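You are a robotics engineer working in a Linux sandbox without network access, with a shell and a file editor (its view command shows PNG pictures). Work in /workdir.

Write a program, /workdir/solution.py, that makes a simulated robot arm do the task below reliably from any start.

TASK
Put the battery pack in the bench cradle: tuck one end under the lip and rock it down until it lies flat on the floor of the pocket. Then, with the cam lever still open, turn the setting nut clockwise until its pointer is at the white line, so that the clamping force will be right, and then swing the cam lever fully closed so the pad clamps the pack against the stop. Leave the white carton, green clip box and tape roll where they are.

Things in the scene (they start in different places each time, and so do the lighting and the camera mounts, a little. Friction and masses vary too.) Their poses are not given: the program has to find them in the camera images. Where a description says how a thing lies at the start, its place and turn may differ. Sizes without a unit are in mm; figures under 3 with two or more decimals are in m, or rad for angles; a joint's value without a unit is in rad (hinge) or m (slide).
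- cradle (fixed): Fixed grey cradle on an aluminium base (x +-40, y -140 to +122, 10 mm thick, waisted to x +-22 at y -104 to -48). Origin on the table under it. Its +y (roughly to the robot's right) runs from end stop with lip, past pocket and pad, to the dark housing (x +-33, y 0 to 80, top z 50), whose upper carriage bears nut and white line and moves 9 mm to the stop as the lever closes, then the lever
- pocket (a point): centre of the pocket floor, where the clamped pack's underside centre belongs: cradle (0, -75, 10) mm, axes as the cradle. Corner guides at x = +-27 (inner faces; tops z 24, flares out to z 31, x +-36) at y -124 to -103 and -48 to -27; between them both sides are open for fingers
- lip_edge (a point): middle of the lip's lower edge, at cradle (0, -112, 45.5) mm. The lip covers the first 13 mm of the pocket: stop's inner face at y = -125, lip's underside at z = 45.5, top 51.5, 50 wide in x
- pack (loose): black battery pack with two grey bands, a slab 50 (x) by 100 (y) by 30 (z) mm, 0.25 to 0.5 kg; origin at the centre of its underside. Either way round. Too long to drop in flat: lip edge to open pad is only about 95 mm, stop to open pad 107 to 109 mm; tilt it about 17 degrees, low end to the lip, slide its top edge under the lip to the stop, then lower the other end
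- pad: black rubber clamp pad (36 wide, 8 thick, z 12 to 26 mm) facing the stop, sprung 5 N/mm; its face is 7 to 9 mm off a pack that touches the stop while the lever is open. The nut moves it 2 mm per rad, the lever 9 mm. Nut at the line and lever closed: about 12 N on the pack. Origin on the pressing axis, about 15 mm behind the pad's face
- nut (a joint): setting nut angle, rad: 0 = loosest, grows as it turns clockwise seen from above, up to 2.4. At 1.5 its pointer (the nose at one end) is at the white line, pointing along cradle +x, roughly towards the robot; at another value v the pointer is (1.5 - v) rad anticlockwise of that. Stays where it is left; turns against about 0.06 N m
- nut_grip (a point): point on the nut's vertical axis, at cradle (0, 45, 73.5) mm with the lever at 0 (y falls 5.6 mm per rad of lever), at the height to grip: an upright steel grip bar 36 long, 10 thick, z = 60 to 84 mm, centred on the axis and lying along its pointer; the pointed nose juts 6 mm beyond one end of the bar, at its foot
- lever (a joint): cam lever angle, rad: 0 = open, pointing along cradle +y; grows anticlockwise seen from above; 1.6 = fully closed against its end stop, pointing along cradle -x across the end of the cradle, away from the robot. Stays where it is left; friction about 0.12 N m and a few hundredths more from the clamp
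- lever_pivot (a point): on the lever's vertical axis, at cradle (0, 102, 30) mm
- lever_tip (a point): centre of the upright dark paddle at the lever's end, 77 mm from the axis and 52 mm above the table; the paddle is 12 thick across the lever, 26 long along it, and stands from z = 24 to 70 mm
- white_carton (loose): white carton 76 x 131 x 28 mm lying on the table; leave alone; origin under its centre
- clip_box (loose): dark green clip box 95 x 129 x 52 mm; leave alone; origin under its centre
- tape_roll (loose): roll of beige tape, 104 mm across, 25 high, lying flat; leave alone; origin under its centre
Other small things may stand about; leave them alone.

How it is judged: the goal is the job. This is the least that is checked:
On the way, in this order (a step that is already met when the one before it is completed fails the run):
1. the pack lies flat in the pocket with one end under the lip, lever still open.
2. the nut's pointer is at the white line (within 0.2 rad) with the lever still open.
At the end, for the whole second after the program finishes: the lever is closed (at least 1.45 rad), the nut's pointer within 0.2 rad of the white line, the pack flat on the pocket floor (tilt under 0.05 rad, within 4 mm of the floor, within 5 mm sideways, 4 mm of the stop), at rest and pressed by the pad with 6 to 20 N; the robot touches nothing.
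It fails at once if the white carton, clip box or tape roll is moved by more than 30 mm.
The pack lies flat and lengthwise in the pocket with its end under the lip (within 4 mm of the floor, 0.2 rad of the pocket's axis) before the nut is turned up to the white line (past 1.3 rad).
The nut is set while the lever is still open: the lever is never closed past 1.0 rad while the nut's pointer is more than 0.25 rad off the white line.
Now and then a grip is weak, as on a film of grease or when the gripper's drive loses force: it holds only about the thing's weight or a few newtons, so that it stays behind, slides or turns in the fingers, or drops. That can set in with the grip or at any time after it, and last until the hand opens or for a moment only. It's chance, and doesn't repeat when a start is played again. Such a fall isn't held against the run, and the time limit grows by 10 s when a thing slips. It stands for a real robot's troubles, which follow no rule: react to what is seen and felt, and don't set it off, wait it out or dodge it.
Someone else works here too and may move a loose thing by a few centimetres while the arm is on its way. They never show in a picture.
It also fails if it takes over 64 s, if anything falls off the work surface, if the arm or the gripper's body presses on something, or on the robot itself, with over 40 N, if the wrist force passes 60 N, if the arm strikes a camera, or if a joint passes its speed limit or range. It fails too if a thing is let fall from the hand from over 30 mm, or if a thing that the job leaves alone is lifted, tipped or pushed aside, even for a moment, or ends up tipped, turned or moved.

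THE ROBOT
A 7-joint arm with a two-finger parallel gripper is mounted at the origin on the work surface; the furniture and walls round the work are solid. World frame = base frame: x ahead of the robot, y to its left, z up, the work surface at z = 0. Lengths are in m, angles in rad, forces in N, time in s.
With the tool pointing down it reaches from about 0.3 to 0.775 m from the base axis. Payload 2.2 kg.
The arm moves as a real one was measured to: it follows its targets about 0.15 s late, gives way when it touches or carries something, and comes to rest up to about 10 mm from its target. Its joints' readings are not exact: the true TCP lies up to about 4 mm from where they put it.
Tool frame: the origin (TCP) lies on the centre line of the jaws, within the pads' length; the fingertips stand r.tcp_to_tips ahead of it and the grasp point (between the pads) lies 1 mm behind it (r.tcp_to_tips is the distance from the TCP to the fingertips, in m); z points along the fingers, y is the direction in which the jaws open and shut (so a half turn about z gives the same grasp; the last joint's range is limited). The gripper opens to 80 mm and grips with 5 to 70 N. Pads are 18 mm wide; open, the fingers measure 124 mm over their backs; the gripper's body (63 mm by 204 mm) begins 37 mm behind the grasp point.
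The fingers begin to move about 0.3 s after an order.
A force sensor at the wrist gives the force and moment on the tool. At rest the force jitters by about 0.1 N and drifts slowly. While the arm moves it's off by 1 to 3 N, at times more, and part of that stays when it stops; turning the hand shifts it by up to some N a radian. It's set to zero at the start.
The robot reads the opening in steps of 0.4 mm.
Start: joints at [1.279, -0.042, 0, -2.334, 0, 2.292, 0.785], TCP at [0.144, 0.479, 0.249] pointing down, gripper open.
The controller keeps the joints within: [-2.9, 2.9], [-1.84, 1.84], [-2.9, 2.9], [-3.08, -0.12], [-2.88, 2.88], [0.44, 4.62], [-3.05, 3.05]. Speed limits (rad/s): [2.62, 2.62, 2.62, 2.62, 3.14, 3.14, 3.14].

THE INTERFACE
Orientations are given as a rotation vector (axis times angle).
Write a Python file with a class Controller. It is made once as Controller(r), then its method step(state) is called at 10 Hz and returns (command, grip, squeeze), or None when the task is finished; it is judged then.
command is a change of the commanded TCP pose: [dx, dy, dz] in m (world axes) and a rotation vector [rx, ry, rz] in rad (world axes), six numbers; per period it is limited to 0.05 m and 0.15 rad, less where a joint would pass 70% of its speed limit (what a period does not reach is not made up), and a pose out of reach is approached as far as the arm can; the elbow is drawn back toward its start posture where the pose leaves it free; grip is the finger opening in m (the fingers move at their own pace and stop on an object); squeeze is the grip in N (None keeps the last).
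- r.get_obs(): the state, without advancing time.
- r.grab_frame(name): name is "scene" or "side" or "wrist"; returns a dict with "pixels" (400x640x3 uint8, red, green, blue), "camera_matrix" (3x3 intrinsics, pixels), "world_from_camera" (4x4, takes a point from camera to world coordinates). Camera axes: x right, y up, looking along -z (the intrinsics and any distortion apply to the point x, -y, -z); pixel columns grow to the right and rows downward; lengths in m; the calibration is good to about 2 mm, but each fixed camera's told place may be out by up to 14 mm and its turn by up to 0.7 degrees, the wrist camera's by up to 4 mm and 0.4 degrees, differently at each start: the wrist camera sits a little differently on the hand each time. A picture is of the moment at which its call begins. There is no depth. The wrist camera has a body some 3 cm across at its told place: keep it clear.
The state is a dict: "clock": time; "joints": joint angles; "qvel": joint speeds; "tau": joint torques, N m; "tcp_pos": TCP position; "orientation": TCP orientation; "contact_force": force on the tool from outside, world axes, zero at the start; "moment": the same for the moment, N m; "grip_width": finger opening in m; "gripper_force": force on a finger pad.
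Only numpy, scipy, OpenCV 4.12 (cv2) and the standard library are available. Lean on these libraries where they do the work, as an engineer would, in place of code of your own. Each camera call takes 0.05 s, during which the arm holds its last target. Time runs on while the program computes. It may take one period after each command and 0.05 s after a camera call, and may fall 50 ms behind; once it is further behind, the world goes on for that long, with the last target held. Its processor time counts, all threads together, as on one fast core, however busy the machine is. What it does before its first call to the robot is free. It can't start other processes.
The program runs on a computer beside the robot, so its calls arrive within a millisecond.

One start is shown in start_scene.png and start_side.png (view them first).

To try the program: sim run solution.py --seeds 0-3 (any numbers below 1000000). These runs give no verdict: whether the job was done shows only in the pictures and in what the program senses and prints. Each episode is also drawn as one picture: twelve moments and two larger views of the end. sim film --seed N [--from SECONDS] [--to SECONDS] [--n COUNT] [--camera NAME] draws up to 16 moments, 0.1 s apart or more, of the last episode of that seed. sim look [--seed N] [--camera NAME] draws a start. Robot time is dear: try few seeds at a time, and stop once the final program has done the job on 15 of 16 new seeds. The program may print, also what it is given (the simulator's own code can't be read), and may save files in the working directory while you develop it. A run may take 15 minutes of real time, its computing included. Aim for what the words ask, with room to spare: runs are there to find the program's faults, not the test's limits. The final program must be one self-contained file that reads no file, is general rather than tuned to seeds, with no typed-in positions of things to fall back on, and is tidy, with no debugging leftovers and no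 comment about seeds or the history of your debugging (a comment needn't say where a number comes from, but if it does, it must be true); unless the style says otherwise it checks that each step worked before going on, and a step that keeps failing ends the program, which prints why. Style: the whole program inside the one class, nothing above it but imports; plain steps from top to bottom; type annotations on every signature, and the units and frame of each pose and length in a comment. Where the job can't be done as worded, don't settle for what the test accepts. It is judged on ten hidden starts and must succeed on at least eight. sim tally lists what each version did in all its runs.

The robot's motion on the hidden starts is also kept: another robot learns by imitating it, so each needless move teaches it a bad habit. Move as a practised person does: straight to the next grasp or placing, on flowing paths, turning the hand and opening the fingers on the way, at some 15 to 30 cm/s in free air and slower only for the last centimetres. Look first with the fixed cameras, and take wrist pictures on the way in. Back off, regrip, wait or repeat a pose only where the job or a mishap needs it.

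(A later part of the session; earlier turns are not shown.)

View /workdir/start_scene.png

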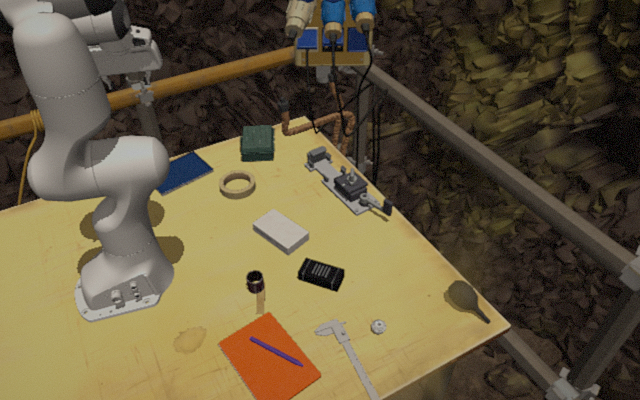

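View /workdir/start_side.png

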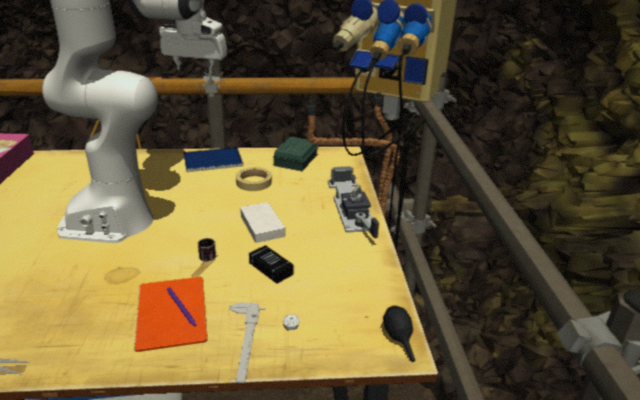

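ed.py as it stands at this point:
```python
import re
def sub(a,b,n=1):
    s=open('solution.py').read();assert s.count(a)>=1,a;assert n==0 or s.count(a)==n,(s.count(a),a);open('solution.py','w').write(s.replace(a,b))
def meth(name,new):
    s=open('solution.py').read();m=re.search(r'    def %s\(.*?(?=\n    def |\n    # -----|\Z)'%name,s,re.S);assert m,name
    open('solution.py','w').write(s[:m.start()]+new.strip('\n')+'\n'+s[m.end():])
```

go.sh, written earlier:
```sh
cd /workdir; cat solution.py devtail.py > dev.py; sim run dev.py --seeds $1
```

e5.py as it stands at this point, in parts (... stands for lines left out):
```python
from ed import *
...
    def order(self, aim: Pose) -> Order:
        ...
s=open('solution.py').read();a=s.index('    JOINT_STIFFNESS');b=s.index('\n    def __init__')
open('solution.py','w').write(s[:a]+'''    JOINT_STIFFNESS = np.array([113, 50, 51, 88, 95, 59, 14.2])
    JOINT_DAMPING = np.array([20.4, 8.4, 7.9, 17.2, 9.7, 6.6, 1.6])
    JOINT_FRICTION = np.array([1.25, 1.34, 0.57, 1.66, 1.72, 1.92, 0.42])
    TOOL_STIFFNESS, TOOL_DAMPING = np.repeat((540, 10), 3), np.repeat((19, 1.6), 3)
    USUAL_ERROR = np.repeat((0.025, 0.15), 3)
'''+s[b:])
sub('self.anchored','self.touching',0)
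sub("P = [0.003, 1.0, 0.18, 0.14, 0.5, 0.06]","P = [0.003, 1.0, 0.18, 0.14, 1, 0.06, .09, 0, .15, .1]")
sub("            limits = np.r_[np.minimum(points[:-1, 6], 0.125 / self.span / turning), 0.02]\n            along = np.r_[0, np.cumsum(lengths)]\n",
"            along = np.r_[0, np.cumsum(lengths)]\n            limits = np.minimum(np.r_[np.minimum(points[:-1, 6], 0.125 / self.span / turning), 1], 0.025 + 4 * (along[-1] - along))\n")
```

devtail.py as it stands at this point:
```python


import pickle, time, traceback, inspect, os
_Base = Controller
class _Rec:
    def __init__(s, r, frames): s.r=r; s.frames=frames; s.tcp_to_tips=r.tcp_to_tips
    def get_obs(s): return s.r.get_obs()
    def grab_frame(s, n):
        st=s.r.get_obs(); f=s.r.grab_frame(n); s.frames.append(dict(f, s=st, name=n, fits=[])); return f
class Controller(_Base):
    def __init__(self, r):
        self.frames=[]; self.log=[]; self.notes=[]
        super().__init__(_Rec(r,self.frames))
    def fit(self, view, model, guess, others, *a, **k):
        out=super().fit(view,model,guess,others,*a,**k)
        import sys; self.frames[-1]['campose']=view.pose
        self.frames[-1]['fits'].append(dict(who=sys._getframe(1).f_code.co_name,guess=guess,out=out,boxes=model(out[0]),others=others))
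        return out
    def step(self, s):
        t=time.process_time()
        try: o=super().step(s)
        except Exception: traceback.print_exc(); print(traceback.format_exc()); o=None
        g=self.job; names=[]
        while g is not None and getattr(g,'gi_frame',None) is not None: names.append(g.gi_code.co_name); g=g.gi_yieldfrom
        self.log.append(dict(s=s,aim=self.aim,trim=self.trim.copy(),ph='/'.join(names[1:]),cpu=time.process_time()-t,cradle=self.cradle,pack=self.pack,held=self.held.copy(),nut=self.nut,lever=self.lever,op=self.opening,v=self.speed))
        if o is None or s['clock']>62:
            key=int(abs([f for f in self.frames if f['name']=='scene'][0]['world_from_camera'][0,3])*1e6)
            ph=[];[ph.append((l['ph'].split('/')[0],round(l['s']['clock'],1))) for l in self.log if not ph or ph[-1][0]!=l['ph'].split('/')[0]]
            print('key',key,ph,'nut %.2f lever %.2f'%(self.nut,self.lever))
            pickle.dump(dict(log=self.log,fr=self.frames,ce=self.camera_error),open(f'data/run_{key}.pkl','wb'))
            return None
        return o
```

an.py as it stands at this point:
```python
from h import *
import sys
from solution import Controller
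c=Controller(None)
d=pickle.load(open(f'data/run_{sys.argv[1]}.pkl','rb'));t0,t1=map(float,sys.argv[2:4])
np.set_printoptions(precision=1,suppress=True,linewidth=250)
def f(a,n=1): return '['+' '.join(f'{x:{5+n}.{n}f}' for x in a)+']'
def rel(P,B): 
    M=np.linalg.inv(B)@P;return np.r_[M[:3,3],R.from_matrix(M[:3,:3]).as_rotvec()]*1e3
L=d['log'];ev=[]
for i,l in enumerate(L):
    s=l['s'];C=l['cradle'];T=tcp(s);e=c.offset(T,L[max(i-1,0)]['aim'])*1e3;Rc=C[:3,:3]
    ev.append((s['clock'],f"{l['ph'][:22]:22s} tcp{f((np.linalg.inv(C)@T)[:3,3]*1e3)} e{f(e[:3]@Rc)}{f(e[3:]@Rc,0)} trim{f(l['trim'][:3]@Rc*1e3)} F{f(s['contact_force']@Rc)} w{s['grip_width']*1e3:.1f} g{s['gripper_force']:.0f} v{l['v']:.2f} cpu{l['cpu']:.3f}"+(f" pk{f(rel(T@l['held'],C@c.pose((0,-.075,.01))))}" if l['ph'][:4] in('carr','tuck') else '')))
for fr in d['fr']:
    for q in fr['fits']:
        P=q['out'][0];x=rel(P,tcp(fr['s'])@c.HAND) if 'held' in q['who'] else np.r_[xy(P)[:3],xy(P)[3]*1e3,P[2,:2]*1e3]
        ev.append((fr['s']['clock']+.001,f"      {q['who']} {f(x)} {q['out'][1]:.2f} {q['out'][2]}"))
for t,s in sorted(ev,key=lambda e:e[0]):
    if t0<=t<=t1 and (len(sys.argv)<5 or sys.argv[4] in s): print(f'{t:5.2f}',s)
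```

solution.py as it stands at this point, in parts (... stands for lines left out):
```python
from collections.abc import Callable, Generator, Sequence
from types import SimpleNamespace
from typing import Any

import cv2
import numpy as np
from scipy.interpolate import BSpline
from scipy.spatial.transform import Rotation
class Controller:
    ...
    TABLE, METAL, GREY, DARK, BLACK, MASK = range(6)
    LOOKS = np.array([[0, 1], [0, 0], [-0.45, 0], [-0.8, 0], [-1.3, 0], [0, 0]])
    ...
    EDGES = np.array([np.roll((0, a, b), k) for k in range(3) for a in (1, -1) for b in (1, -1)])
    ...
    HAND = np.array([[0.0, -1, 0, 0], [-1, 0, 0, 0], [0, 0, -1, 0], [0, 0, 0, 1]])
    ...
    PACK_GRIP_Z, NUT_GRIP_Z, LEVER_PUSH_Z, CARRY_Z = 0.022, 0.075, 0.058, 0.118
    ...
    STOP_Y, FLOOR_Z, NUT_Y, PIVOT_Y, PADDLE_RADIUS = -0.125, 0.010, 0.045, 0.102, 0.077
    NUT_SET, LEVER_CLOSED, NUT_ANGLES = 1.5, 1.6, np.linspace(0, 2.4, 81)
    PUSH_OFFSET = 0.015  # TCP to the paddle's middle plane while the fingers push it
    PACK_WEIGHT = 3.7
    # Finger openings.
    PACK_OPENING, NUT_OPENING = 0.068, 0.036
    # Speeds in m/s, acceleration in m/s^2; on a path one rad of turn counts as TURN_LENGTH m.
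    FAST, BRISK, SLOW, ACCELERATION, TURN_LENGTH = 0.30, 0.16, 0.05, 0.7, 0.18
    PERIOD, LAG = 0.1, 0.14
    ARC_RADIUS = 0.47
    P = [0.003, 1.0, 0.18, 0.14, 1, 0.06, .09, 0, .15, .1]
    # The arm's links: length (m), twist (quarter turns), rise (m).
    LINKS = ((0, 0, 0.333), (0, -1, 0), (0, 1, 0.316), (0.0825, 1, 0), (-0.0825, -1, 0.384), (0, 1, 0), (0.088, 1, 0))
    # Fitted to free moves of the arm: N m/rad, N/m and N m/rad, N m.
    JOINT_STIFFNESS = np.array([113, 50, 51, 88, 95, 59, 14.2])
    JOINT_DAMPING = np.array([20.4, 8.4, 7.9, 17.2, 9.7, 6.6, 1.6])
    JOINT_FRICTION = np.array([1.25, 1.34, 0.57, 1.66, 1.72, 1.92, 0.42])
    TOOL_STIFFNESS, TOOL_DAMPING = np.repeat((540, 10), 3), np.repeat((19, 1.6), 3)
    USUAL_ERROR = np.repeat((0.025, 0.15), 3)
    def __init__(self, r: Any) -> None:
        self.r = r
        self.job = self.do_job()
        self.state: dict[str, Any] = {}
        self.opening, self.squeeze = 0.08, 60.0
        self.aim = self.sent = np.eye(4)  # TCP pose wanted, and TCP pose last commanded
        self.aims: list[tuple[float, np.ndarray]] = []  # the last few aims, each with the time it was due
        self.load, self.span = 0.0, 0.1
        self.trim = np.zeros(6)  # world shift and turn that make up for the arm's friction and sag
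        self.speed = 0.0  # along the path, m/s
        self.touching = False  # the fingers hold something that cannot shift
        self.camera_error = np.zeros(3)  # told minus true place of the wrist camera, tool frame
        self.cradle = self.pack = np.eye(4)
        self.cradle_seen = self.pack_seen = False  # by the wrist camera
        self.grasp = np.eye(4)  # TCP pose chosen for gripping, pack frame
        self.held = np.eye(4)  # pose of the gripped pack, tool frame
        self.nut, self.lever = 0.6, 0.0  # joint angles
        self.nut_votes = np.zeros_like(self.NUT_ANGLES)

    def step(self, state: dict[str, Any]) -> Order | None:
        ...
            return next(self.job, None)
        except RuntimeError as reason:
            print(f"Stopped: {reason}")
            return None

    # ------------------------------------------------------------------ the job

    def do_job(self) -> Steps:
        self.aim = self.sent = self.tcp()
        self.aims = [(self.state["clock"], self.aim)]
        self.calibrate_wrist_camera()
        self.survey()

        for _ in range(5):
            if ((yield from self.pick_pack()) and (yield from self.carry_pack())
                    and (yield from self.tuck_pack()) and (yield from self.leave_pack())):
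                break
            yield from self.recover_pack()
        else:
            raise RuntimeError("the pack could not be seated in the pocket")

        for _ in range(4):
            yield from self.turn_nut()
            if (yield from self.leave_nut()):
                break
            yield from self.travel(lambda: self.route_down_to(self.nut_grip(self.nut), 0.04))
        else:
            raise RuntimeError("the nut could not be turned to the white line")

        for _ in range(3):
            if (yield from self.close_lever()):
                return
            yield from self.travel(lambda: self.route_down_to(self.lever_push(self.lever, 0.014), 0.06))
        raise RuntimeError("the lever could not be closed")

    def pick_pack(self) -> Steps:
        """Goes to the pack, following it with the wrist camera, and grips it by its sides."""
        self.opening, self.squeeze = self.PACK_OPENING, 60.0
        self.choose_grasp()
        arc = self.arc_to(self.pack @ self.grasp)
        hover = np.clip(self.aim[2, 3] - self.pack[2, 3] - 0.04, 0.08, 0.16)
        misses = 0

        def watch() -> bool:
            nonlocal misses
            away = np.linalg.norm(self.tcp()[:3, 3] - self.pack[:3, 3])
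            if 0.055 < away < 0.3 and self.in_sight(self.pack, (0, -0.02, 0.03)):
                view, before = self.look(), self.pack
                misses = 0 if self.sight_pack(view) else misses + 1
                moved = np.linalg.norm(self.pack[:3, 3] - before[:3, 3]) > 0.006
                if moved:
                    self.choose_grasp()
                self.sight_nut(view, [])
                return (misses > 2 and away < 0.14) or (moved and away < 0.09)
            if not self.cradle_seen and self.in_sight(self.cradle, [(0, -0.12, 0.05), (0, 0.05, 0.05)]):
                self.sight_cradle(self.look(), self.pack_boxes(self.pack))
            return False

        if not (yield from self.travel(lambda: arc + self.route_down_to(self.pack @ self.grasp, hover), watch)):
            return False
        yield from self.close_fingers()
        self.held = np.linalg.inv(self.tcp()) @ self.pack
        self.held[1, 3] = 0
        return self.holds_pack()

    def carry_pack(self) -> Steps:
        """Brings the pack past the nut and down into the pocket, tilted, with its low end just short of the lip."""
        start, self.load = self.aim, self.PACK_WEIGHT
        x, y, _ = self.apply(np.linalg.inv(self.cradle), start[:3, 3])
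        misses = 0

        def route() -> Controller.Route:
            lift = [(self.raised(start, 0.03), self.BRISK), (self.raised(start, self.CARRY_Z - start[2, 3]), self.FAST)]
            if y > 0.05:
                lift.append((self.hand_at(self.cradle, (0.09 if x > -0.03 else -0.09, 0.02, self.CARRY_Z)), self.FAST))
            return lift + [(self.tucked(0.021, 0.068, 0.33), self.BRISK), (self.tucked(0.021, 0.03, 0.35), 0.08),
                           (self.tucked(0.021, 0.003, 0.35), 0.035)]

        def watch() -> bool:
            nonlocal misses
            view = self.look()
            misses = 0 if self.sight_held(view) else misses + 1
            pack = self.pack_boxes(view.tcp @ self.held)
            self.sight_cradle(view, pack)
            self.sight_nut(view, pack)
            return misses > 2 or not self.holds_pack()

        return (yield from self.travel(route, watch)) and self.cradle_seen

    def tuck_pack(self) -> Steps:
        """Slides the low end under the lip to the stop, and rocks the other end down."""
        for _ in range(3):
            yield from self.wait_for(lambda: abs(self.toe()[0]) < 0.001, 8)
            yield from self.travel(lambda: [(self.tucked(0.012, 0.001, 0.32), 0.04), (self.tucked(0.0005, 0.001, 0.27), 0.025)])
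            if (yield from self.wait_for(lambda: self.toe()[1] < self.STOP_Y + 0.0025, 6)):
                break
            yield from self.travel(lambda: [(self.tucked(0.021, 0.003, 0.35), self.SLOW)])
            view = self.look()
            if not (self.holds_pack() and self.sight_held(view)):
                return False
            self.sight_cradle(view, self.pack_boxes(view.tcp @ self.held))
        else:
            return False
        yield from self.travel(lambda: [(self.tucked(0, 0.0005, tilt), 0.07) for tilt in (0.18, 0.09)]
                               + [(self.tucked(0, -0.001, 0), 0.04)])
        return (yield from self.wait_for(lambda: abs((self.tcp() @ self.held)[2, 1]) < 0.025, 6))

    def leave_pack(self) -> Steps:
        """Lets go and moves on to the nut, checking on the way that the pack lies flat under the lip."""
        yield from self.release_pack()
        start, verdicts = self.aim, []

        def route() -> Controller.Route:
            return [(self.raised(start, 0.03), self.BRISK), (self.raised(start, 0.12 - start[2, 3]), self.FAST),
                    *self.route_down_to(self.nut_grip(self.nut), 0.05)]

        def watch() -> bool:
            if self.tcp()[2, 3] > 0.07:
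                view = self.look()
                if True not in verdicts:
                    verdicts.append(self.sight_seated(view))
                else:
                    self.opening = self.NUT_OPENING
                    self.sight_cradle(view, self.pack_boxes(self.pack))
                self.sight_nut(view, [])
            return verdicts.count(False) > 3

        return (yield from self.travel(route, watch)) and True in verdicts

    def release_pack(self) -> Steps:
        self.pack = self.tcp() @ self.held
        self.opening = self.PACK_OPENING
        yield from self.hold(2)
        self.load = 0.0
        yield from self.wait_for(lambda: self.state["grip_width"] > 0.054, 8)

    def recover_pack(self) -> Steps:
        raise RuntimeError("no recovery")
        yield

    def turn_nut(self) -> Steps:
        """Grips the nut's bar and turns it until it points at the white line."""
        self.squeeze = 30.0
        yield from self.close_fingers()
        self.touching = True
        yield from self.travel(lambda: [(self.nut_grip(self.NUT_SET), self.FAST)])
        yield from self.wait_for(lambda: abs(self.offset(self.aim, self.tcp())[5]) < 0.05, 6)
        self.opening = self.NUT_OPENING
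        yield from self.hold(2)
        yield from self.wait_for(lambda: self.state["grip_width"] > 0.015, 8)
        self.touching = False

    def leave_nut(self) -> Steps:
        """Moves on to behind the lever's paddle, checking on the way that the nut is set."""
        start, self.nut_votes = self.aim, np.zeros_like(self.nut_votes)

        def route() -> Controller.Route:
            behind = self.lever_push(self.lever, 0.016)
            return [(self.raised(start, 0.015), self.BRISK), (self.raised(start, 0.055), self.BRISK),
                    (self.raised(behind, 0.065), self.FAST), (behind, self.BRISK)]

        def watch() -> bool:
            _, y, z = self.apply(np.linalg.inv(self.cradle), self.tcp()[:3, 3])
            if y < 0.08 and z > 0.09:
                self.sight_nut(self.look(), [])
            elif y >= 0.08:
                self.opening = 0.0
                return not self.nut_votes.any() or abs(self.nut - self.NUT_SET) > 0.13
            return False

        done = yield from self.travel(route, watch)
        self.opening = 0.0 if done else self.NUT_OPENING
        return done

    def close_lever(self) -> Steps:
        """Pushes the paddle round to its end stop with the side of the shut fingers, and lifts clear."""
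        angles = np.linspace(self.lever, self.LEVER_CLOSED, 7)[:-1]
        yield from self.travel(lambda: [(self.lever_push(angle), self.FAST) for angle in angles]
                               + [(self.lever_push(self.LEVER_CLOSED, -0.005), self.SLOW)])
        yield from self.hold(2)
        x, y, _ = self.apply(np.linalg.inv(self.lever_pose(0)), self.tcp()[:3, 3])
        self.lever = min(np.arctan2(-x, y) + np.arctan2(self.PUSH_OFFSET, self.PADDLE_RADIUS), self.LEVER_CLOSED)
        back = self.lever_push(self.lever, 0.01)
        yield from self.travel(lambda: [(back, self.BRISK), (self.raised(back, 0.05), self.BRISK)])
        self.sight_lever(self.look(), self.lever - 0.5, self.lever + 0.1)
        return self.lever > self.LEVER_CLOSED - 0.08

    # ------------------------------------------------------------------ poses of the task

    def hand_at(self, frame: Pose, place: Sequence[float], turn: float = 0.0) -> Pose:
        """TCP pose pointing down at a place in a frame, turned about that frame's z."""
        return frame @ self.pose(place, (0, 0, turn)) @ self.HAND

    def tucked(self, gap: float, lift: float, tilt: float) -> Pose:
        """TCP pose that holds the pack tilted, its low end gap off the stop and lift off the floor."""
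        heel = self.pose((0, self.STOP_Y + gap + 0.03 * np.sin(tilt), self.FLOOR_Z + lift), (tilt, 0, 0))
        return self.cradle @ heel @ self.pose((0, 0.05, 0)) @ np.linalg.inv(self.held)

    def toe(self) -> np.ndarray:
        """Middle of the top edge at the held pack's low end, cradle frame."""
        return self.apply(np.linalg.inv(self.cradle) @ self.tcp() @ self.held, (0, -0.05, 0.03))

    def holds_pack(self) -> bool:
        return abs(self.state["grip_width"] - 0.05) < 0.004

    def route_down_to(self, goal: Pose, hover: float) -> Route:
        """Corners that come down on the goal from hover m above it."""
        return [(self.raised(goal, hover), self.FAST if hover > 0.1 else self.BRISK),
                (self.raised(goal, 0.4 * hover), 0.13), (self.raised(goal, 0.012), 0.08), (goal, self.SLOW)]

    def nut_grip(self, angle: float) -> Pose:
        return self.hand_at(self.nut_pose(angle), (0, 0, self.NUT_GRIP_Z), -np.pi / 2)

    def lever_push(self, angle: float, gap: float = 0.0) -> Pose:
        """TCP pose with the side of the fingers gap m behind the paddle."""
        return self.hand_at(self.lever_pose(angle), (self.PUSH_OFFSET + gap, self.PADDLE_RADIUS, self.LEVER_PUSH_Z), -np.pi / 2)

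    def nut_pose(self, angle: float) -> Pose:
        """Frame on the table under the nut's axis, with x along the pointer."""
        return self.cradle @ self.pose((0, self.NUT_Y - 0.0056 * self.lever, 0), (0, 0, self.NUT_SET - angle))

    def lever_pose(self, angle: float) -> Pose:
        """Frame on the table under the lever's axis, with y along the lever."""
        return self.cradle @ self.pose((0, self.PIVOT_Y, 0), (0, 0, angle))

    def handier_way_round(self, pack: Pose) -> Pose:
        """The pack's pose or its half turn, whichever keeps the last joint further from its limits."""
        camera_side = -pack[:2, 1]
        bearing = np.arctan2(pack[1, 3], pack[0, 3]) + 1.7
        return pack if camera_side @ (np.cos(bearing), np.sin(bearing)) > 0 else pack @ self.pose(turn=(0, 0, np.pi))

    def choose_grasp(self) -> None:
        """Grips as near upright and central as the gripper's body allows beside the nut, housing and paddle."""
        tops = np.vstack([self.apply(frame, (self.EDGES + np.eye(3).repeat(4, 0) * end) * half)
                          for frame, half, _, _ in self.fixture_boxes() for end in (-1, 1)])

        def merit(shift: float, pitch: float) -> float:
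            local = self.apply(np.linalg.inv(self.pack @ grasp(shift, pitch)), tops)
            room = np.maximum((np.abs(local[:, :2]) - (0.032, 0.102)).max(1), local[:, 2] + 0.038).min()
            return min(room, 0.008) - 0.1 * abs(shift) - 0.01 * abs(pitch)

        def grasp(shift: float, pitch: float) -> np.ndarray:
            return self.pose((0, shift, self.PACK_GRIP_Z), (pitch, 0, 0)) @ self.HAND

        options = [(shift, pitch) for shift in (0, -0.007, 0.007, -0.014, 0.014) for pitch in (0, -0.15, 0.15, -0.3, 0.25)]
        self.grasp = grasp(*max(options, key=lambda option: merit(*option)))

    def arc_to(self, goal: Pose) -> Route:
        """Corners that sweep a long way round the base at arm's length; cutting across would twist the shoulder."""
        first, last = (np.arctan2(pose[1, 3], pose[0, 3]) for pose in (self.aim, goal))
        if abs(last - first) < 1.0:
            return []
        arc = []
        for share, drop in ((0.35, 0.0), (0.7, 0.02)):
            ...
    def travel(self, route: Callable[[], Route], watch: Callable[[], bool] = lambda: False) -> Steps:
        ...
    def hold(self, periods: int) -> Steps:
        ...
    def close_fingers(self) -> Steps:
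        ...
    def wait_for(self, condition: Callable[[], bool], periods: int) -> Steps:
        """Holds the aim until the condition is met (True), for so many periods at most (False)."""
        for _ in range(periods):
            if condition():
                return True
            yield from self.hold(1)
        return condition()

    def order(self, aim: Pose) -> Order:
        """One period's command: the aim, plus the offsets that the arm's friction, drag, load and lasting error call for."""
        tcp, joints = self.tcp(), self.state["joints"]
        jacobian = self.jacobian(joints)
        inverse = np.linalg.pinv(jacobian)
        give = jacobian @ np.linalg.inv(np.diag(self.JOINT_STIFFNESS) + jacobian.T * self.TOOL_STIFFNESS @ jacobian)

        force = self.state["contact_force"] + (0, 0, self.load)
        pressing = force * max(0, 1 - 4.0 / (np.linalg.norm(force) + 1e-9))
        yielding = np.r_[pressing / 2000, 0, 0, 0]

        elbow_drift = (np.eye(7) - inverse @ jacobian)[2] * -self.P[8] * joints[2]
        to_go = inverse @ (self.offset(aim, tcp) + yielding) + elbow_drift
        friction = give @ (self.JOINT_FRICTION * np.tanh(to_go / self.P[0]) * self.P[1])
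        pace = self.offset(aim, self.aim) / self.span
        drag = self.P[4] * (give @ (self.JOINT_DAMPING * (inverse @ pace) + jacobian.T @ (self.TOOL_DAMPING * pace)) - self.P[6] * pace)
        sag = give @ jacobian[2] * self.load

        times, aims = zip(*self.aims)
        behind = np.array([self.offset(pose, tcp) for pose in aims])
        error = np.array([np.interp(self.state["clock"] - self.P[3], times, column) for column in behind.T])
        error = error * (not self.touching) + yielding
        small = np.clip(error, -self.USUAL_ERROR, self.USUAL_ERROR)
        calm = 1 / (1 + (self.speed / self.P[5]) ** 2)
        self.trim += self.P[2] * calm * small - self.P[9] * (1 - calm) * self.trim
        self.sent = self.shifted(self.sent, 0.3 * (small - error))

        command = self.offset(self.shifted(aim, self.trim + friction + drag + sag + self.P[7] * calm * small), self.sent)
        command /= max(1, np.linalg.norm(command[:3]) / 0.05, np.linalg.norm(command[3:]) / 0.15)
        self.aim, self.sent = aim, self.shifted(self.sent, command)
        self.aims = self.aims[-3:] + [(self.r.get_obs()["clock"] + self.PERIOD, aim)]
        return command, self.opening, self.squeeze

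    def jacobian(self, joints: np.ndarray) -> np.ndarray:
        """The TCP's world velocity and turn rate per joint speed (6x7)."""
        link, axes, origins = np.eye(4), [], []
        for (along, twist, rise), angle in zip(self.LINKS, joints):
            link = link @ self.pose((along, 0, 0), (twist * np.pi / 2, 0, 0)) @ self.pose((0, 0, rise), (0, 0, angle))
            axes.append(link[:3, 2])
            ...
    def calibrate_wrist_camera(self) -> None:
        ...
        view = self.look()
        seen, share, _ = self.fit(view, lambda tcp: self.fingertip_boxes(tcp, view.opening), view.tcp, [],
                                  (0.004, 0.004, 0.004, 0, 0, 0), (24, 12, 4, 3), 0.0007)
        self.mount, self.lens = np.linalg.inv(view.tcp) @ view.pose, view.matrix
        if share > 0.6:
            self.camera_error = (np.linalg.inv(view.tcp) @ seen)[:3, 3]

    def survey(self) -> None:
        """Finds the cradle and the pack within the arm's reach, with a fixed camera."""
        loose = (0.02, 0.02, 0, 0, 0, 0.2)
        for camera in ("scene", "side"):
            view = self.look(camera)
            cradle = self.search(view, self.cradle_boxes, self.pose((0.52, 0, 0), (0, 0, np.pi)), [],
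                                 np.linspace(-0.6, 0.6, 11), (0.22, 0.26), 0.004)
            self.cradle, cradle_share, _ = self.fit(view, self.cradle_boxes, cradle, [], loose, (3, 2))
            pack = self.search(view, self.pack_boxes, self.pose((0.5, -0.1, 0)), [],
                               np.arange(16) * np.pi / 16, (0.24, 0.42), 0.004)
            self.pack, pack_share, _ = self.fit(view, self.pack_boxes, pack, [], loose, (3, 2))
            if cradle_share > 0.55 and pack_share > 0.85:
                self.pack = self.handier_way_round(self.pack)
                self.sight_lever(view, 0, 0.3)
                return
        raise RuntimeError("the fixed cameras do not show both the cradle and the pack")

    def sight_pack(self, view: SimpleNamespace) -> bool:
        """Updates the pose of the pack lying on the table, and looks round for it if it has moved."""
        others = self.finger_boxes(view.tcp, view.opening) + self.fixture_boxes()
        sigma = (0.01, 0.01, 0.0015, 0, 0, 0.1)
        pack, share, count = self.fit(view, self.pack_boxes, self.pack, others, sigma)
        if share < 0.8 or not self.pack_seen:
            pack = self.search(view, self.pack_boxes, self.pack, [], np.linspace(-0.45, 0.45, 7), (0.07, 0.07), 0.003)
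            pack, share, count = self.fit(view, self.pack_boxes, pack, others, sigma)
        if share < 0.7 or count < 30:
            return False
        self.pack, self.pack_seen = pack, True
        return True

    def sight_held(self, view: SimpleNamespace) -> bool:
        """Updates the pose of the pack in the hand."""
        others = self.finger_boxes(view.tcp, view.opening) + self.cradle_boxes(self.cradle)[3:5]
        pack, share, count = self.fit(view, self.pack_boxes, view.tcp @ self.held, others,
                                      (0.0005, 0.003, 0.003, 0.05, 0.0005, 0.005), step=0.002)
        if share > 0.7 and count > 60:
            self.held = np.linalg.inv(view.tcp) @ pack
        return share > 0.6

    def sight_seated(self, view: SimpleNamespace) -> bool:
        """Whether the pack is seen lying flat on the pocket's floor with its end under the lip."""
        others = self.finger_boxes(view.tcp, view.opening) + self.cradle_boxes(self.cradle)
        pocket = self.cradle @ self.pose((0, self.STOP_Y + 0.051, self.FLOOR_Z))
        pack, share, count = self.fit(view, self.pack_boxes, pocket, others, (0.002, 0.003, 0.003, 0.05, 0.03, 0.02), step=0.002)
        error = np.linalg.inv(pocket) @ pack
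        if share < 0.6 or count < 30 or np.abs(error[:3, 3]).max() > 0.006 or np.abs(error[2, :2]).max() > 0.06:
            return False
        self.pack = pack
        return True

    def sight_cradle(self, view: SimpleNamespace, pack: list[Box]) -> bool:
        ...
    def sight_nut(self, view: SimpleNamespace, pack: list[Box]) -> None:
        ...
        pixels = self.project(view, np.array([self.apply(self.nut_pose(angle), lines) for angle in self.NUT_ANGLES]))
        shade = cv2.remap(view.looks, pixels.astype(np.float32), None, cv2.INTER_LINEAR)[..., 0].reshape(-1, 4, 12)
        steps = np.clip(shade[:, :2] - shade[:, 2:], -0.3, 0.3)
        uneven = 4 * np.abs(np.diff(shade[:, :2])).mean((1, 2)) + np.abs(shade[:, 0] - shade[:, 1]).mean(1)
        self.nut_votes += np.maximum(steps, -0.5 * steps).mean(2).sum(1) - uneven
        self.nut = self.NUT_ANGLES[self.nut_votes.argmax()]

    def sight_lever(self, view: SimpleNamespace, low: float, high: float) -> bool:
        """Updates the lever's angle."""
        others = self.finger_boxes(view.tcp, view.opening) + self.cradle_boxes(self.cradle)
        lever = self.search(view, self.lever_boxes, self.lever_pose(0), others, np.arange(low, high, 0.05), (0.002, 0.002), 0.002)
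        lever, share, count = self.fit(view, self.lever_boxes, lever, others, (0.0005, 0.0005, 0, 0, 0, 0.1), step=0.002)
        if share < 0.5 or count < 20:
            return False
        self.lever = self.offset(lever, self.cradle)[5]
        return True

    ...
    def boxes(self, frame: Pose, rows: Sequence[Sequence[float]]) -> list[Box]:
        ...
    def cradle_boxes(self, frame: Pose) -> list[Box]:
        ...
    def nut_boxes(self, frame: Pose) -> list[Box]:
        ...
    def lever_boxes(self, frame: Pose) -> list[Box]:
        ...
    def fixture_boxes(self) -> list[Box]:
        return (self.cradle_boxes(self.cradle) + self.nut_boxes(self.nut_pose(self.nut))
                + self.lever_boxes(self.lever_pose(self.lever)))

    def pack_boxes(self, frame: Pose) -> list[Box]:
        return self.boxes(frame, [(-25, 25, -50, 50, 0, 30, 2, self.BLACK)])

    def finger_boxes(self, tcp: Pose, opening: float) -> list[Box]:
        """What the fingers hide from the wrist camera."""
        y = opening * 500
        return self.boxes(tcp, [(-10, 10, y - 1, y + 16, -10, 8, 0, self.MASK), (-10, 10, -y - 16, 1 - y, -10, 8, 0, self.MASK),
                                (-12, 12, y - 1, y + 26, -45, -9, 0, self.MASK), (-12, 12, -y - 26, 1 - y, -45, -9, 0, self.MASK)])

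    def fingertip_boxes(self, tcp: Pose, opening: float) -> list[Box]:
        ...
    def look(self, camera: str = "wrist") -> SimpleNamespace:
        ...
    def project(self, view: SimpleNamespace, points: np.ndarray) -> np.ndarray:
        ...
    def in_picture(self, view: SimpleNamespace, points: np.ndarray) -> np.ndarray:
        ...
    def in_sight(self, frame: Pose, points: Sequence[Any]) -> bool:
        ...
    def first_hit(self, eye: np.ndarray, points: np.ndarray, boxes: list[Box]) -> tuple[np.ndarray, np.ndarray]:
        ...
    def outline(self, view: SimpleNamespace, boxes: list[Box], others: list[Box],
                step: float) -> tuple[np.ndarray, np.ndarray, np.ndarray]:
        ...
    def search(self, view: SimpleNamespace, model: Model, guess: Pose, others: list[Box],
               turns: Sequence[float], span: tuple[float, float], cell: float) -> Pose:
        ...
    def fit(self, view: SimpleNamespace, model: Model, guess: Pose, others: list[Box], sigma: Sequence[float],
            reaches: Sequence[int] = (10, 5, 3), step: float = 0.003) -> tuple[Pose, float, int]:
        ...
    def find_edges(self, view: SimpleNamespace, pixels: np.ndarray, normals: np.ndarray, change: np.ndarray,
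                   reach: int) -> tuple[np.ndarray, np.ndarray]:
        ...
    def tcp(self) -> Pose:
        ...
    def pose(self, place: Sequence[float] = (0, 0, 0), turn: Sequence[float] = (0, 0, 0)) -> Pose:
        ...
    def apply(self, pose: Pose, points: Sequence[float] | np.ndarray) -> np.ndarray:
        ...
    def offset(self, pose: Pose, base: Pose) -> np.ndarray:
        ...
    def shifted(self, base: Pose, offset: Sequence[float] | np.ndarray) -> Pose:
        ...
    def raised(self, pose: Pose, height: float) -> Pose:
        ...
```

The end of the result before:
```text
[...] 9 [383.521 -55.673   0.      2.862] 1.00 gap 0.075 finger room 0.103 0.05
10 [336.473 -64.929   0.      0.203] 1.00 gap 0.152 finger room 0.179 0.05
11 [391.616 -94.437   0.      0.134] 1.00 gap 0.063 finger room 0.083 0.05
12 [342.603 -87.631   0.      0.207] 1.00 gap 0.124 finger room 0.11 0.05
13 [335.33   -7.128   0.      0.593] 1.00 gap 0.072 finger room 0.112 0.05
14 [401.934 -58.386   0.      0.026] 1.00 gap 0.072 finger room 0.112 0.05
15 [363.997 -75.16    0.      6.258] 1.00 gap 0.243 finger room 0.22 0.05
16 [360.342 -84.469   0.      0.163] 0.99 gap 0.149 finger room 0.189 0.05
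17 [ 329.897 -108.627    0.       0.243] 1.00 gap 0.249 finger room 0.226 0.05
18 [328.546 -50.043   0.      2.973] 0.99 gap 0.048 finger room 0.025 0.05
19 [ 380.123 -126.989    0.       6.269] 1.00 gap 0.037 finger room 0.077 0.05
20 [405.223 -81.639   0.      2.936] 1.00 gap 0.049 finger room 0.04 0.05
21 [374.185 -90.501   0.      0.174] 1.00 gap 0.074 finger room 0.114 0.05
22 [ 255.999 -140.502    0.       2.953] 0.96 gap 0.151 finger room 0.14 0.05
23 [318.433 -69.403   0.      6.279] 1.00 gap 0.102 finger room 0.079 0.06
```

```bash
cd /workdir; cat > e6.py <<'E'
from ed import *
meth('order','''
    def order(self, aim: Pose) -> Order:
        """One period's command: the aim, plus offsets that make the arm follow it within a millimetre or two."""
        tcp, joints = self.tcp(), self.state["joints"]
        jacobian = self.jacobian(joints)
        inverse = np.linalg.pinv(jacobian)
        force = self.state["contact_force"] + (0, 0, self.load)
        pressing = force * max(0, 1 - 4 / (np.linalg.norm(force) + 1e-9))
        yielding = np.r_[pressing / 2000, 0, 0, 0]

        # Feed forward how far the arm gives under joint friction, damping and the load.
        give = jacobian @ np.linalg.inv(np.diag(self.JOINT_STIFFNESS) + jacobian.T * self.TOOL_STIFFNESS @ jacobian)
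        elbow_drift = -0.2 * joints[2] * (np.eye(7) - inverse @ jacobian)[2]
        to_go = inverse @ (self.offset(aim, tcp) + yielding) + elbow_drift
        pace = self.offset(aim, self.aim) / self.span
        torques = (0.92 * self.JOINT_FRICTION * np.tanh(to_go / 0.0025) + self.JOINT_DAMPING * (inverse @ pace)
                   + jacobian.T @ (self.TOOL_DAMPING * pace) + jacobian[2] * self.load)
        lead = give @ torques - self.DAMPING_LAG * pace

        # Feed back the error that remains at low speed; in contact, yield to the force instead.
        times, aims = zip(*self.aims)
        behind = np.array([self.offset(pose, tcp) for pose in aims])
        error = np.array([np.interp(self.state["clock"] - self.LAG, times, column) for column in behind.T])
        error = yielding if self.anchored or pressing.any() else error
        small, calm = np.clip(error, -self.USUAL_ERROR, self.USUAL_ERROR), 1 / (1 + (self.speed / 0.07) ** 2)
        self.trim += 0.25 * calm * small - 0.09 * (1 - calm) * self.trim
        self.sent = self.shifted(self.sent, 0.3 * (small - error))  # a large error is motion the robot dropped

        command = self.offset(self.shifted(aim, lead + self.trim + 0.2 * calm * small), self.sent)
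        command /= max(1, np.linalg.norm(command[:3]) / 0.05, np.linalg.norm(command[3:]) / 0.15)
        self.aim, self.sent = aim, self.shifted(self.sent, command)
        self.aims = self.aims[-3:] + [(self.r.get_obs()["clock"] + self.PERIOD, aim)]
        return command, self.opening, self.squeeze
''')
sub("self.touching","self.anchored",0)
sub("    P = [0.003, 1.0, 0.18, 0.14, 1, 0.06, .09, 0, .15, .1]\n","")
sub("PERIOD, LAG = 0.1, 0.14","PERIOD, LAG, DAMPING_LAG = 0.1, 0.19, 0.12")
s=open('solution.py').read()
a=s.index('    def do_job');b=s.index('    def close_lever')
s=s[:a]+'''    def do_job(self) -> Steps:
        self.aim = self.sent = self.tcp()
        self.aims = [(self.state["clock"], self.aim)]
        self.calibrate_wrist_camera()
        self.survey()

        for _ in range(5):
            if (yield from self.place_pack()) and (yield from self.leave_pack()):
                break
            yield from self.recover_pack()
        else:
            raise RuntimeError("the pack could not be seated in the pocket")

        for _ in range(4):
            yield from self.turn_nut()
            if (yield from self.leave_nut()):
                break
            yield from self.travel(lambda: self.route_down_to(self.nut_grip(self.nut), 0.05))
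        else:
            raise RuntimeError("the nut could not be turned to the white line")

        for _ in range(3):
            if (yield from self.close_lever()):
                return
            yield from self.travel(lambda: self.route_down_to(self.lever_push(self.lever, 0.014), 0.05))
        raise RuntimeError("the lever could not be closed")

    def place_pack(self) -> Steps:
        """Picks the pack up, carries it over, tucks it in and lets go."""
        if self.is_seated(self.pack):
            return True
        if not (yield from self.pick_pack()):
            return False
        if not (yield from (self.back_out() if self.in_pocket() else self.carry_pack())):
            return False
        for _ in range(3):
            if (yield from self.slide_under_lip()) and (yield from self.rock_down()):
                yield from self.release_pack()
                return True
            if not (yield from self.back_out()):
                break
        return False

    def pick_pack(self) -> Steps:
        """Goes to the pack, following it with the wrist camera, and grips it by its sides."""
        self.squeeze = 60.0
        self.choose_grasp()
        arc = self.arc_to(self.pack @ self.grasp)
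        hover = np.clip(self.aim[2, 3] - self.pack[2, 3] - 0.05, 0.05, 0.16)
        misses = 0

        def watch() -> bool:
            nonlocal misses
            away = np.linalg.norm(self.tcp()[:3, 3] - self.pack[:3, 3])
            if 0.055 < away < 0.3 and self.in_sight(self.pack, (0, -0.02, 0.03)):
                view, before = self.look(), self.pack
                misses = 0 if self.sight_pack(view) else misses + 1
                moved = np.linalg.norm(self.pack[:3, 3] - before[:3, 3]) > 0.006
                if moved:
                    self.choose_grasp()
                self.sight_nut(view, [])
                return (misses > 2 and away < 0.14) or (moved and away < 0.09)
            if not self.cradle_seen and self.in_sight(self.cradle, [(0, -0.12, 0.05), (0, 0.05, 0.05)]):
                self.sight_cradle(self.look(), self.pack_boxes(self.pack))
            return False

        if not (yield from self.travel(lambda: arc + self.route_down_to(self.pack @ self.grasp, hover), watch)):
            return False
        yield from self.close_fingers()
        self.held = np.linalg.inv(self.tcp()) @ self.pack
        self.held[1, 3] = 0
        self.picked_at, self.misses = self.aim, 0
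        return self.holds_pack()

    def carry_pack(self) -> Steps:
        """Brings the pack past the nut and down into the pocket."""
        start, gripped, self.load = self.aim, self.held, self.PACK_WEIGHT
        x, y, _ = self.apply(np.linalg.inv(self.cradle), start[:3, 3])

        def route() -> Controller.Route:
            lift = [(self.raised(start, 0.03), self.BRISK),
                    (self.raised(start, max(self.CARRY_Z - start[2, 3], 0.05)), self.FAST)]
            if y > 0.05:
                lift.append((self.hand_at(self.cradle, (0.09 if x > -0.03 else -0.09, 0.02, self.CARRY_Z)), self.FAST))
            return [*lift, (self.tucked(0.021, 0.068, 0.33), self.BRISK), *self.route_into_pocket()]

        def watch() -> bool:
            if self.pack_lost():
                return True
            slip = self.offset(self.held, gripped)
            slipping = np.linalg.norm(slip[:3]) > 0.004 or np.linalg.norm(slip[3:]) > 0.1
            return slipping and np.linalg.norm(self.tcp()[:3, 3] - start[:3, 3]) < 0.1

        return (yield from self.travel(route, watch)) and self.cradle_seen

    def slide_under_lip(self) -> Steps:
        """Slides the tilted pack's low end between the guides and under the lip, up to the stop."""
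        yield from self.wait_for(lambda: abs(self.toe()[0]) < 0.0015, 8)
        yield from self.travel(lambda: [(self.tucked(0.012, 0.001, 0.32), 0.04), (self.tucked(-0.0005, 0.001, 0.27), 0.025)])
        return (yield from self.wait_for(lambda: self.toe()[1] < 0.002, 6)) and self.holds_pack()

    def rock_down(self) -> Steps:
        """Lowers the other end past the pad to the floor, leaning lightly on the stop."""
        def caught() -> bool:
            return self.state["contact_force"][2] > 6 and self.tail_height() > 0.01

        route = [(self.tucked(-0.001, 0.0005, tilt), self.SLOW) for tilt in (0.18, 0.09, 0)]
        return ((yield from self.travel(lambda: route, caught))
                and (yield from self.wait_for(lambda: self.tail_height() < 0.003, 5)))

    def back_out(self) -> Steps:
        """Draws the pack from under the lip, lifts it enough to see how it is held, and lowers it again."""
        self.load = self.PACK_WEIGHT
        gap = min(self.toe()[1] + 0.003, 0.021)
        out = [(self.tucked(gap, 0.002, 0.3), 0.08), (self.tucked(0.021, 0.002, 0.35), 0.08), (self.tucked(0.021, 0.03, 0.35), 0.08)]
        return ((yield from self.travel(lambda: out, lambda: not self.holds_pack()))
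                and (yield from self.travel(self.route_into_pocket, self.pack_lost)))

    def release_pack(self) -> Steps:
        self.opening, self.anchored = self.PACK_OPENING, True
        yield from self.hold(3)
        self.load, self.trim = 0.0, np.zeros(6)
        yield from self.wait_for(lambda: self.state["grip_width"] > 0.054, 8)
        self.anchored = False

    def leave_pack(self) -> Steps:
        """Moves on to the nut, checking on the way that the pack lies flat under the lip."""
        start, verdicts = self.aim, []
        self.pack = self.pocket()

        def route() -> Controller.Route:
            rise = [(self.raised(start, 0.03), self.BRISK), (self.raised(start, 0.12 - start[2, 3]), self.FAST)]
            return (rise if start[2, 3] < 0.08 else []) + self.route_down_to(self.nut_grip(self.nut), 0.05)

        def watch() -> bool:
            if self.tcp()[2, 3] > 0.07:
                view = self.look()
                if True in verdicts:
                    self.opening = self.NUT_OPENING
                    self.sight_cradle(view, self.pack_boxes(self.pack))
                else:
                    verdicts.append(self.sight_seated(view))
                self.sight_nut(view, [])
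            return verdicts.count(False) > 3

        return (yield from self.travel(route, watch)) and True in verdicts

    def recover_pack(self) -> Steps:
        """After a mishap: sets the pack down if it is still in the hand, then finds where it lies."""
        if self.holds_pack():
            yield from self.set_pack_down()
        self.opening, self.load = self.PACK_OPENING, 0.0
        yield from self.wait_for(lambda: self.state["grip_width"] > 0.054, 10)
        for camera in (None, "scene", "side"):
            if camera:
                self.pack = self.search_table(self.look(camera), self.pack_boxes)[0]
            start, place = self.aim, self.pack[:3, 3]
            above = self.shifted(self.hand_at(self.pose(place * (1, 1, 0)), (0, 0, 0.15), np.arctan2(-start[0, 0], start[1, 0]) + np.pi), np.zeros(6))
            yield from self.travel(lambda: [(self.raised(start, max(0.13 - start[2, 3], 0)), self.BRISK), (above, self.FAST)])
            yield from self.hold(1)
            if self.find_fallen_pack(self.look()):
                return
        raise RuntimeError("the pack is lost, or lies where it cannot be gripped")

    def set_pack_down(self) -> Steps:
        """Lowers the pack where it was picked up until it rests there, and lets go."""
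        start, goal = self.aim, self.picked_at
        hover = np.clip(start[2, 3] - goal[2, 3], 0.03, 0.1)
        route = [(self.raised(goal, hover), self.BRISK), (self.raised(goal, 0.015), self.SLOW), (goal, self.SLOW)]
        if np.linalg.norm(start[:2, 3] - goal[:2, 3]) > 0.04:
            route[:1] = [(self.raised(pose, self.CARRY_Z + 0.02 - pose[2, 3]), self.FAST) for pose in (start, goal)]
        yield from self.travel(lambda: route, lambda: self.state["contact_force"][2] > 4)
        self.pack = goal @ np.linalg.inv(self.grasp)
        yield from self.release_pack()

    def turn_nut(self) -> Steps:
        """Grips the nut's bar and turns it until it points at the white line."""
        self.squeeze = 30.0
        yield from self.close_fingers()
        self.anchored = True
        yield from self.travel(lambda: [(self.nut_grip(self.NUT_SET), self.FAST)])
        self.opening = self.NUT_OPENING
        yield from self.hold(3)
        yield from self.wait_for(lambda: self.state["grip_width"] > 0.015, 8)
        self.anchored = False

    def leave_nut(self) -> Steps:
        """Moves on to behind the lever's paddle, checking on the way that the nut is set."""
        start, readings = self.aim, []
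        self.nut_votes = np.zeros_like(self.nut_votes)

        def route() -> Controller.Route:
            behind = self.lever_push(self.lever, 0.016)
            return [(self.raised(start, 0.015), self.BRISK), (self.raised(start, 0.055), self.BRISK),
                    (self.raised(behind, 0.065), self.FAST), (behind, self.BRISK)]

        def watch() -> bool:
            _, y, z = self.apply(np.linalg.inv(self.cradle), self.tcp()[:3, 3])
            if y < 0.075:
                if z > 0.088:
                    view = self.look()
                    self.sight_nut(view, [])
                    if self.refine_nut(view):
                        readings.append(self.nut)
                return False
            self.nut = np.median(readings or self.nut)
            is_set = (readings or self.nut_votes.any()) and abs(self.nut - self.NUT_SET) < 0.13
            self.opening = 0.0 if is_set else self.NUT_OPENING
            return not is_set

        return (yield from self.travel(route, watch))

'''+s[b:]
open('solution.py','w').write(s)
meth('toe','''
    def pocket(self) -> Pose:
        """Where the pack belongs."""
        return self.cradle @ self.pose((0, self.STOP_Y + 0.051, self.FLOOR_Z))

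    def toe(self) -> np.ndarray:
        """Middle of the top edge at the held pack's low end: from the foot of the stop, cradle axes."""
        edge = self.apply(np.linalg.inv(self.cradle) @ self.tcp() @ self.held, (0, -0.05, 0.03))
        return edge - (0, self.STOP_Y, self.FLOOR_Z)

    def tail_height(self) -> float:
        """How far the held pack's other end is above its low end."""
        return 0.1 * (self.tcp() @ self.held)[2, 1]

    def in_pocket(self) -> bool:
        """Whether the held pack already lies along the pocket with its end below the lip."""
        x, y, z = self.toe()
        return abs(x) < 0.006 and 0 < y + 0.004 < 0.03 and z < 0.04 and self.pack[:3, 1] @ self.cradle[:3, 1] > 0.9

    def is_seated(self, pack: Pose) -> bool:
        error = np.linalg.inv(self.pocket()) @ pack
        return bool((np.abs(error[:3, 3]) < (0.005, 0.009, 0.004)).all() and np.abs(error[2, :2]).max() < 0.06)

    def route_into_pocket(self) -> Route:
        """The last corners of the carry: the pack ends tilted, its low end near the floor and short of the lip."""
        return [(self.tucked(0.021, 0.03, 0.35), 0.08), (self.tucked(0.021, 0.003, 0.35), 0.035)]
''')
meth('route_down_to','''
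    def route_down_to(self, goal: Pose, hover: float) -> Route:
        """Corners that come down on the goal from hover m above it, the last bit along the fingers."""
        return [(self.raised(goal, hover), self.FAST if hover > 0.1 else self.BRISK),
                (goal @ self.pose((0, 0, -max(0.4 * hover, 0.03))), 0.14), (goal @ self.pose((0, 0, -0.012)), 0.09), (goal, self.SLOW)]
''')
meth('choose_grasp','''
    def choose_grasp(self) -> None:
        """Grips as near upright and central, and opens as wide, as the cradle and the carton leave room for."""
        grid = np.stack(np.meshgrid(np.linspace(-1, 1, 7), np.linspace(-1, 1, 9), (0, 1)), -1).reshape(-1, 3)
        obstacles = np.vstack([self.apply(frame, grid * half) for frame, half, _, _
                               in self.fixture_boxes() + self.carton_boxes(self.cradle @ self.carton)])
        obstacles = obstacles[np.linalg.norm(obstacles - self.pack[:3, 3], axis=1) < 0.16]
        best = -np.inf
        for shift, pitch in product((0, -0.007, 0.007, -0.014, 0.014), (0, -0.15, 0.15, -0.3, 0.25)):
            grasp = self.pose((0, shift, self.PACK_GRIP_Z), (pitch, 0, 0)) @ self.HAND
            x, y, z = self.apply(np.linalg.inv(self.pack @ grasp), obstacles).T
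            body = np.max([abs(x) - 0.032, abs(y) - 0.102, z + 0.038], 0).min(initial=0.008)
            for opening in (self.PACK_OPENING, 0.058):
                fingers = np.max([abs(x) - 0.01, abs(y) - opening / 2 - 0.016, z - 0.008], 0).min(initial=0.008)
                merit = min(body, fingers) - 0.1 * abs(shift) - 0.01 * abs(pitch) + 0.3 * opening
                if merit > best:
                    best, self.grasp, self.opening = merit, grasp, opening
''')
meth('survey','''
    def survey(self) -> None:
        """Finds the cradle, its lever, the pack and the carton with a fixed camera."""
        for camera in ("scene", "side"):
            view = self.look(camera)
            cradle = self.search(view, self.cradle_boxes, self.pose((0.52, 0, 0), (0, 0, np.pi)), [],
                                 np.linspace(-0.6, 0.6, 11), (0.22, 0.26), 0.004)
            self.cradle, cradle_share, _ = self.fit(view, self.cradle_boxes, cradle, [], (0.02, 0.02, 0, 0, 0, 0.2), (3, 2))
            pack, pack_share = self.search_table(view, self.pack_boxes)
            if cradle_share > 0.55 and pack_share > 0.85:
                self.pack = self.handier_way_round(pack)
                self.carton = np.linalg.inv(self.cradle) @ self.search_table(view, self.carton_boxes)[0]
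                self.sight_lever(view, 0, 0.3)
                return
        raise RuntimeError("the fixed cameras do not show both the cradle and the pack")

    def search_table(self, view: SimpleNamespace, model: Model) -> tuple[Pose, float]:
        """A slab lying anywhere in front of the arm: its pose, and the share of its outline that was found."""
        guess = self.search(view, model, self.pose((0.47, -0.1, 0)), [], np.arange(16) * np.pi / 16, (0.27, 0.42), 0.004)
        return self.fit(view, model, guess, [], (0.02, 0.02, 0, 0, 0, 0.2), (3, 2))[:2]

    def find_fallen_pack(self, view: SimpleNamespace) -> bool:
        """Finds the pack near its last known place, lying flat or propped up on something."""
        others = self.finger_boxes(view.tcp, view.opening) + self.fixture_boxes()
        best_share = 0.0
        for height in (0, 0.02):
            guess = self.search(view, self.pack_boxes, self.pose((*self.pack[:2, 3], height)), [],
                                np.arange(16) * np.pi / 16, (0.12, 0.12), 0.003)
            for tilt in ((0, 0, 0), (0.3, 0, 0), (-0.3, 0, 0), (0, 0.4, 0), (0, -0.4, 0)):
                pack, share, count = self.fit(view, self.pack_boxes, guess @ self.pose(turn=tilt), others,
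                                              (0.01, 0.01, 0.015, 0.3, 0.3, 0.2), (20, 12, 6, 3))
                if count > 40 and share > best_share:
                    best_share, best = share, pack
                if best_share > 0.9:
                    break
            if best_share > 0.9:
                break
        if best_share < 0.65 or best[2, 2] < 0.75:
            return False
        self.pack, self.pack_seen = self.handier_way_round(best), True
        return True
''')
meth('sight_held','''
    def pack_lost(self) -> bool:
        """Takes a picture on the carry; True if the pack is gone or no longer held well enough to tuck."""
        view = self.look()
        others = self.finger_boxes(view.tcp, view.opening) + self.cradle_boxes(self.cradle)[3:5]
        pack, share, count = self.fit(view, self.pack_boxes, view.tcp @ self.held, others,
                                      (0.0005, 0.003, 0.003, 0.05, 0.0005, 0.005), (16, 5, 3), 0.002)
        self.misses = 0 if share > 0.6 else self.misses + 1
        if share > 0.7 and count > 60:
            self.pack, self.held = pack, np.linalg.inv(view.tcp) @ pack
        boxes = self.pack_boxes(view.tcp @ self.held)
        self.sight_cradle(view, boxes)
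        self.sight_nut(view, boxes)
        grip = np.linalg.inv(self.held)
        return self.misses > 1 or not self.holds_pack() or grip[2, 3] > 0.034 or abs(grip[1, 2]) > 0.45
''')
meth('sight_seated','''
    def sight_seated(self, view: SimpleNamespace) -> bool:
        """Whether the pack is seen lying flat on the pocket's floor with its end under the lip."""
        others = self.finger_boxes(view.tcp, view.opening) + self.cradle_boxes(self.cradle)
        pack, share, count = self.fit(view, self.pack_boxes, self.pocket(), others, (0.002, 0.003, 0.003, 0.05, 0.03, 0.02), step=0.002)
        return share > 0.6 and count > 30 and self.is_seated(pack)
''')
sub('''    def sight_lever(''','''    def refine_nut(self, view: SimpleNamespace) -> bool:
        """Sharpens the nut's angle by fitting the bar's outline."""
        others = self.finger_boxes(view.tcp, view.opening) + self.cradle_boxes(self.cradle)
        nut, share, count = self.fit(view, self.nut_boxes, self.nut_pose(self.nut), others,
                                     (0.001, 0.0005, 0, 0, 0, 0.2), (10, 6, 3), 0.0015)
        if share < 0.5 or count < 15:
            return False
        self.nut = self.NUT_SET - self.offset(nut, self.cradle)[5]
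        return True

    def sight_lever(''')
sub('''    def finger_boxes(''','''    def carton_boxes(self, frame: Pose) -> list[Box]:
        return self.boxes(frame, [(-38, 38, -65.5, 65.5, 0, 28, 1, self.METAL)])

    def finger_boxes(''')
sub("from types import","from itertools import product\nfrom types import")
sub("        self.cradle = self.pack = np.eye(4)\n","        self.cradle = self.pack = np.eye(4)\n        self.carton = np.eye(4)  # cradle frame\n")
E
python3 e6.py; sed -i "s/names.append(g.gi_code.co_name); g=/names+=[g.gi_code.co_name]*(g.gi_code.co_name!='place_pack'); g=/; s/aim=self.aim,/aim=self.aim,sent=self.sent,load=self.load,/" devtail.py;  sed -i "s/in('carr','tuck')/in('carr','slid','rock','back','rele')/; s/if 'held' in q\['who'\]/if 'lost' in q['who']/" an.py; bash go.sh 8-13 | grep -v drawn
```

```text
seed 8: ran (20.1 s, 0.05 s of it while the program computed)
  peaks (forces smoothed over 0.04 s; joint_speed as a share of its limit): {'wrist_N': 8.08, 'joint_speed': 0.36}; upsets: ['pack was moved 16 mm at 3.2 s']
  printed:
    key 13159 [('pick_pack', 0.0), ('carry_pack', 5.0), ('slide_under_lip', 7.5), ('rock_down', 8.6), ('release_pack', 9.8), ('leave_pack', 10.2), ('turn_nut', 12.2), ('leave_nut', 14.4), ('close_lever', 16.0), ('', 18.7)] nut 1.49 lever 1.60
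seed 9: ran (20.0 s)
  peaks (forces smoothed over 0.04 s; joint_speed as a share of its limit): {'wrist_N': 7.15, 'joint_speed': 0.36}; upsets: ['pack was moved 22 mm at 3.1 s']
  printed:
    key 11247 [('pick_pack', 0.0), ('carry_pack', 4.9), ('slide_under_lip', 7.6), ('rock_down', 8.5), ('release_pack', 9.7), ('leave_pack', 10.1), ('turn_nut', 11.8), ('leave_nut', 14.4), ('close_lever', 16.1), ('', 18.6)] nut 1.52 lever 1.55
seed 10: ran (21.31 s, 0.11 s of it while the program computed)
  peaks (forces smoothed over 0.04 s; joint_speed as a share of its limit): {'wrist_N': 6.58, 'joint_speed': 0.36}
  printed:
    key 16161 [('pick_pack', 0.0), ('carry_pack', 5.5), ('slide_under_lip', 8.8), ('rock_down', 9.7), ('release_pack', 10.9), ('leave_pack', 11.3), ('turn_nut', 13.1), ('leave_nut', 15.7), ('close_lever', 17.3), ('', 19.9)] nut 1.58 lever 1.61
seed 11: ran (20.25 s)
  peaks (forces smoothed over 0.04 s; joint_speed as a share of its limit): {'wrist_N': 7.71, 'joint_speed': 0.37}
  printed:
    key 17045 [('pick_pack', 0.0), ('carry_pack', 5.3), ('slide_under_lip', 7.8), ('rock_down', 8.8), ('release_pack', 9.9), ('leave_pack', 10.3), ('turn_nut', 12.4), ('leave_nut', 14.7), ('close_lever', 16.2), ('', 18.9)] nut 1.41 lever 1.54
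seed 12: stopped at 62.15 s: the program stopped with an error, or used up its computing time (62.15 s)
  peaks (forces smoothed over 0.04 s; joint_speed as a share of its limit): {'wrist_N': 8.02, 'joint_speed': 0.3}
  printed:
    Traceback (most recent call last):
      File "/workdir/dev.py", line 902, in step
        pickle.dump(dict(log=self.log,fr=self.frames,ce=self.camera_error),open(f'data/run_{key}.pkl','wb'))
        ~~~~~~~~~~~^^^^^^^^^^^^^^^^^^^^^^^^^^^^^^^^^^^^^^^^^^^^^^^^^^^^^^^^^^^^^^^^^^^^^^^^^^^^^^^^^^^^^^^^^
    OSError: [Errno 27] File too large
    key 11932 [('pick_pack', 0.0), ('carry_pack', 5.1), ('slide_under_lip', 8.7), ('back_out', 10.1), ('slide_under_lip', 11.7), ('back_out', 13.2), ('slide_under_lip', 14.7), ('back_out', 16.1), ('recover_pack', 17.6), ('pick_pack', 22.1), ('carry_pack', 24.0), ('slide_under_lip', 27.6), ('back_out', 29.0), ('slide_under_lip', 30.4), ('back_out', 32.0), ('slide_under_lip', 33.4), ('back_out', 35.0), ('recover_pack', 36.4), ('pick_pack', 40.9), ('carry_pack', 42.8), ('slide_under_lip', 46.4), ('back_out', 47.8), ('slide_under_lip', 49.1), ('back_out', 50.8), ('slide_under_lip', 52.1), ('back_out', 53.8), ('recover_pack', 55.1), ('pick_pack', 59.6), ('carry_pack', 61.5)] nut 0.60 lever 0.21
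seed 13: ran (19.71 s, 0.06 s of it while the program computed)
  peaks (forces smoothed over 0.04 s; joint_speed as a share of its limit): {'wrist_N': 7.82, 'joint_speed': 0.52}; upsets: ['pack was moved 32 mm at 2.4 s']
  printed:
    key 2267 [('pick_pack', 0.0), ('carry_pack', 4.7), ('slide_under_lip', 7.4), ('rock_down', 8.3), ('release_pack', 9.4), ('leave_pack', 9.8), ('turn_nut', 11.6), ('leave_nut', 14.2), ('close_lever', 15.8), ('', 18.4)] nut 1.54 lever 1.56
6 run
```

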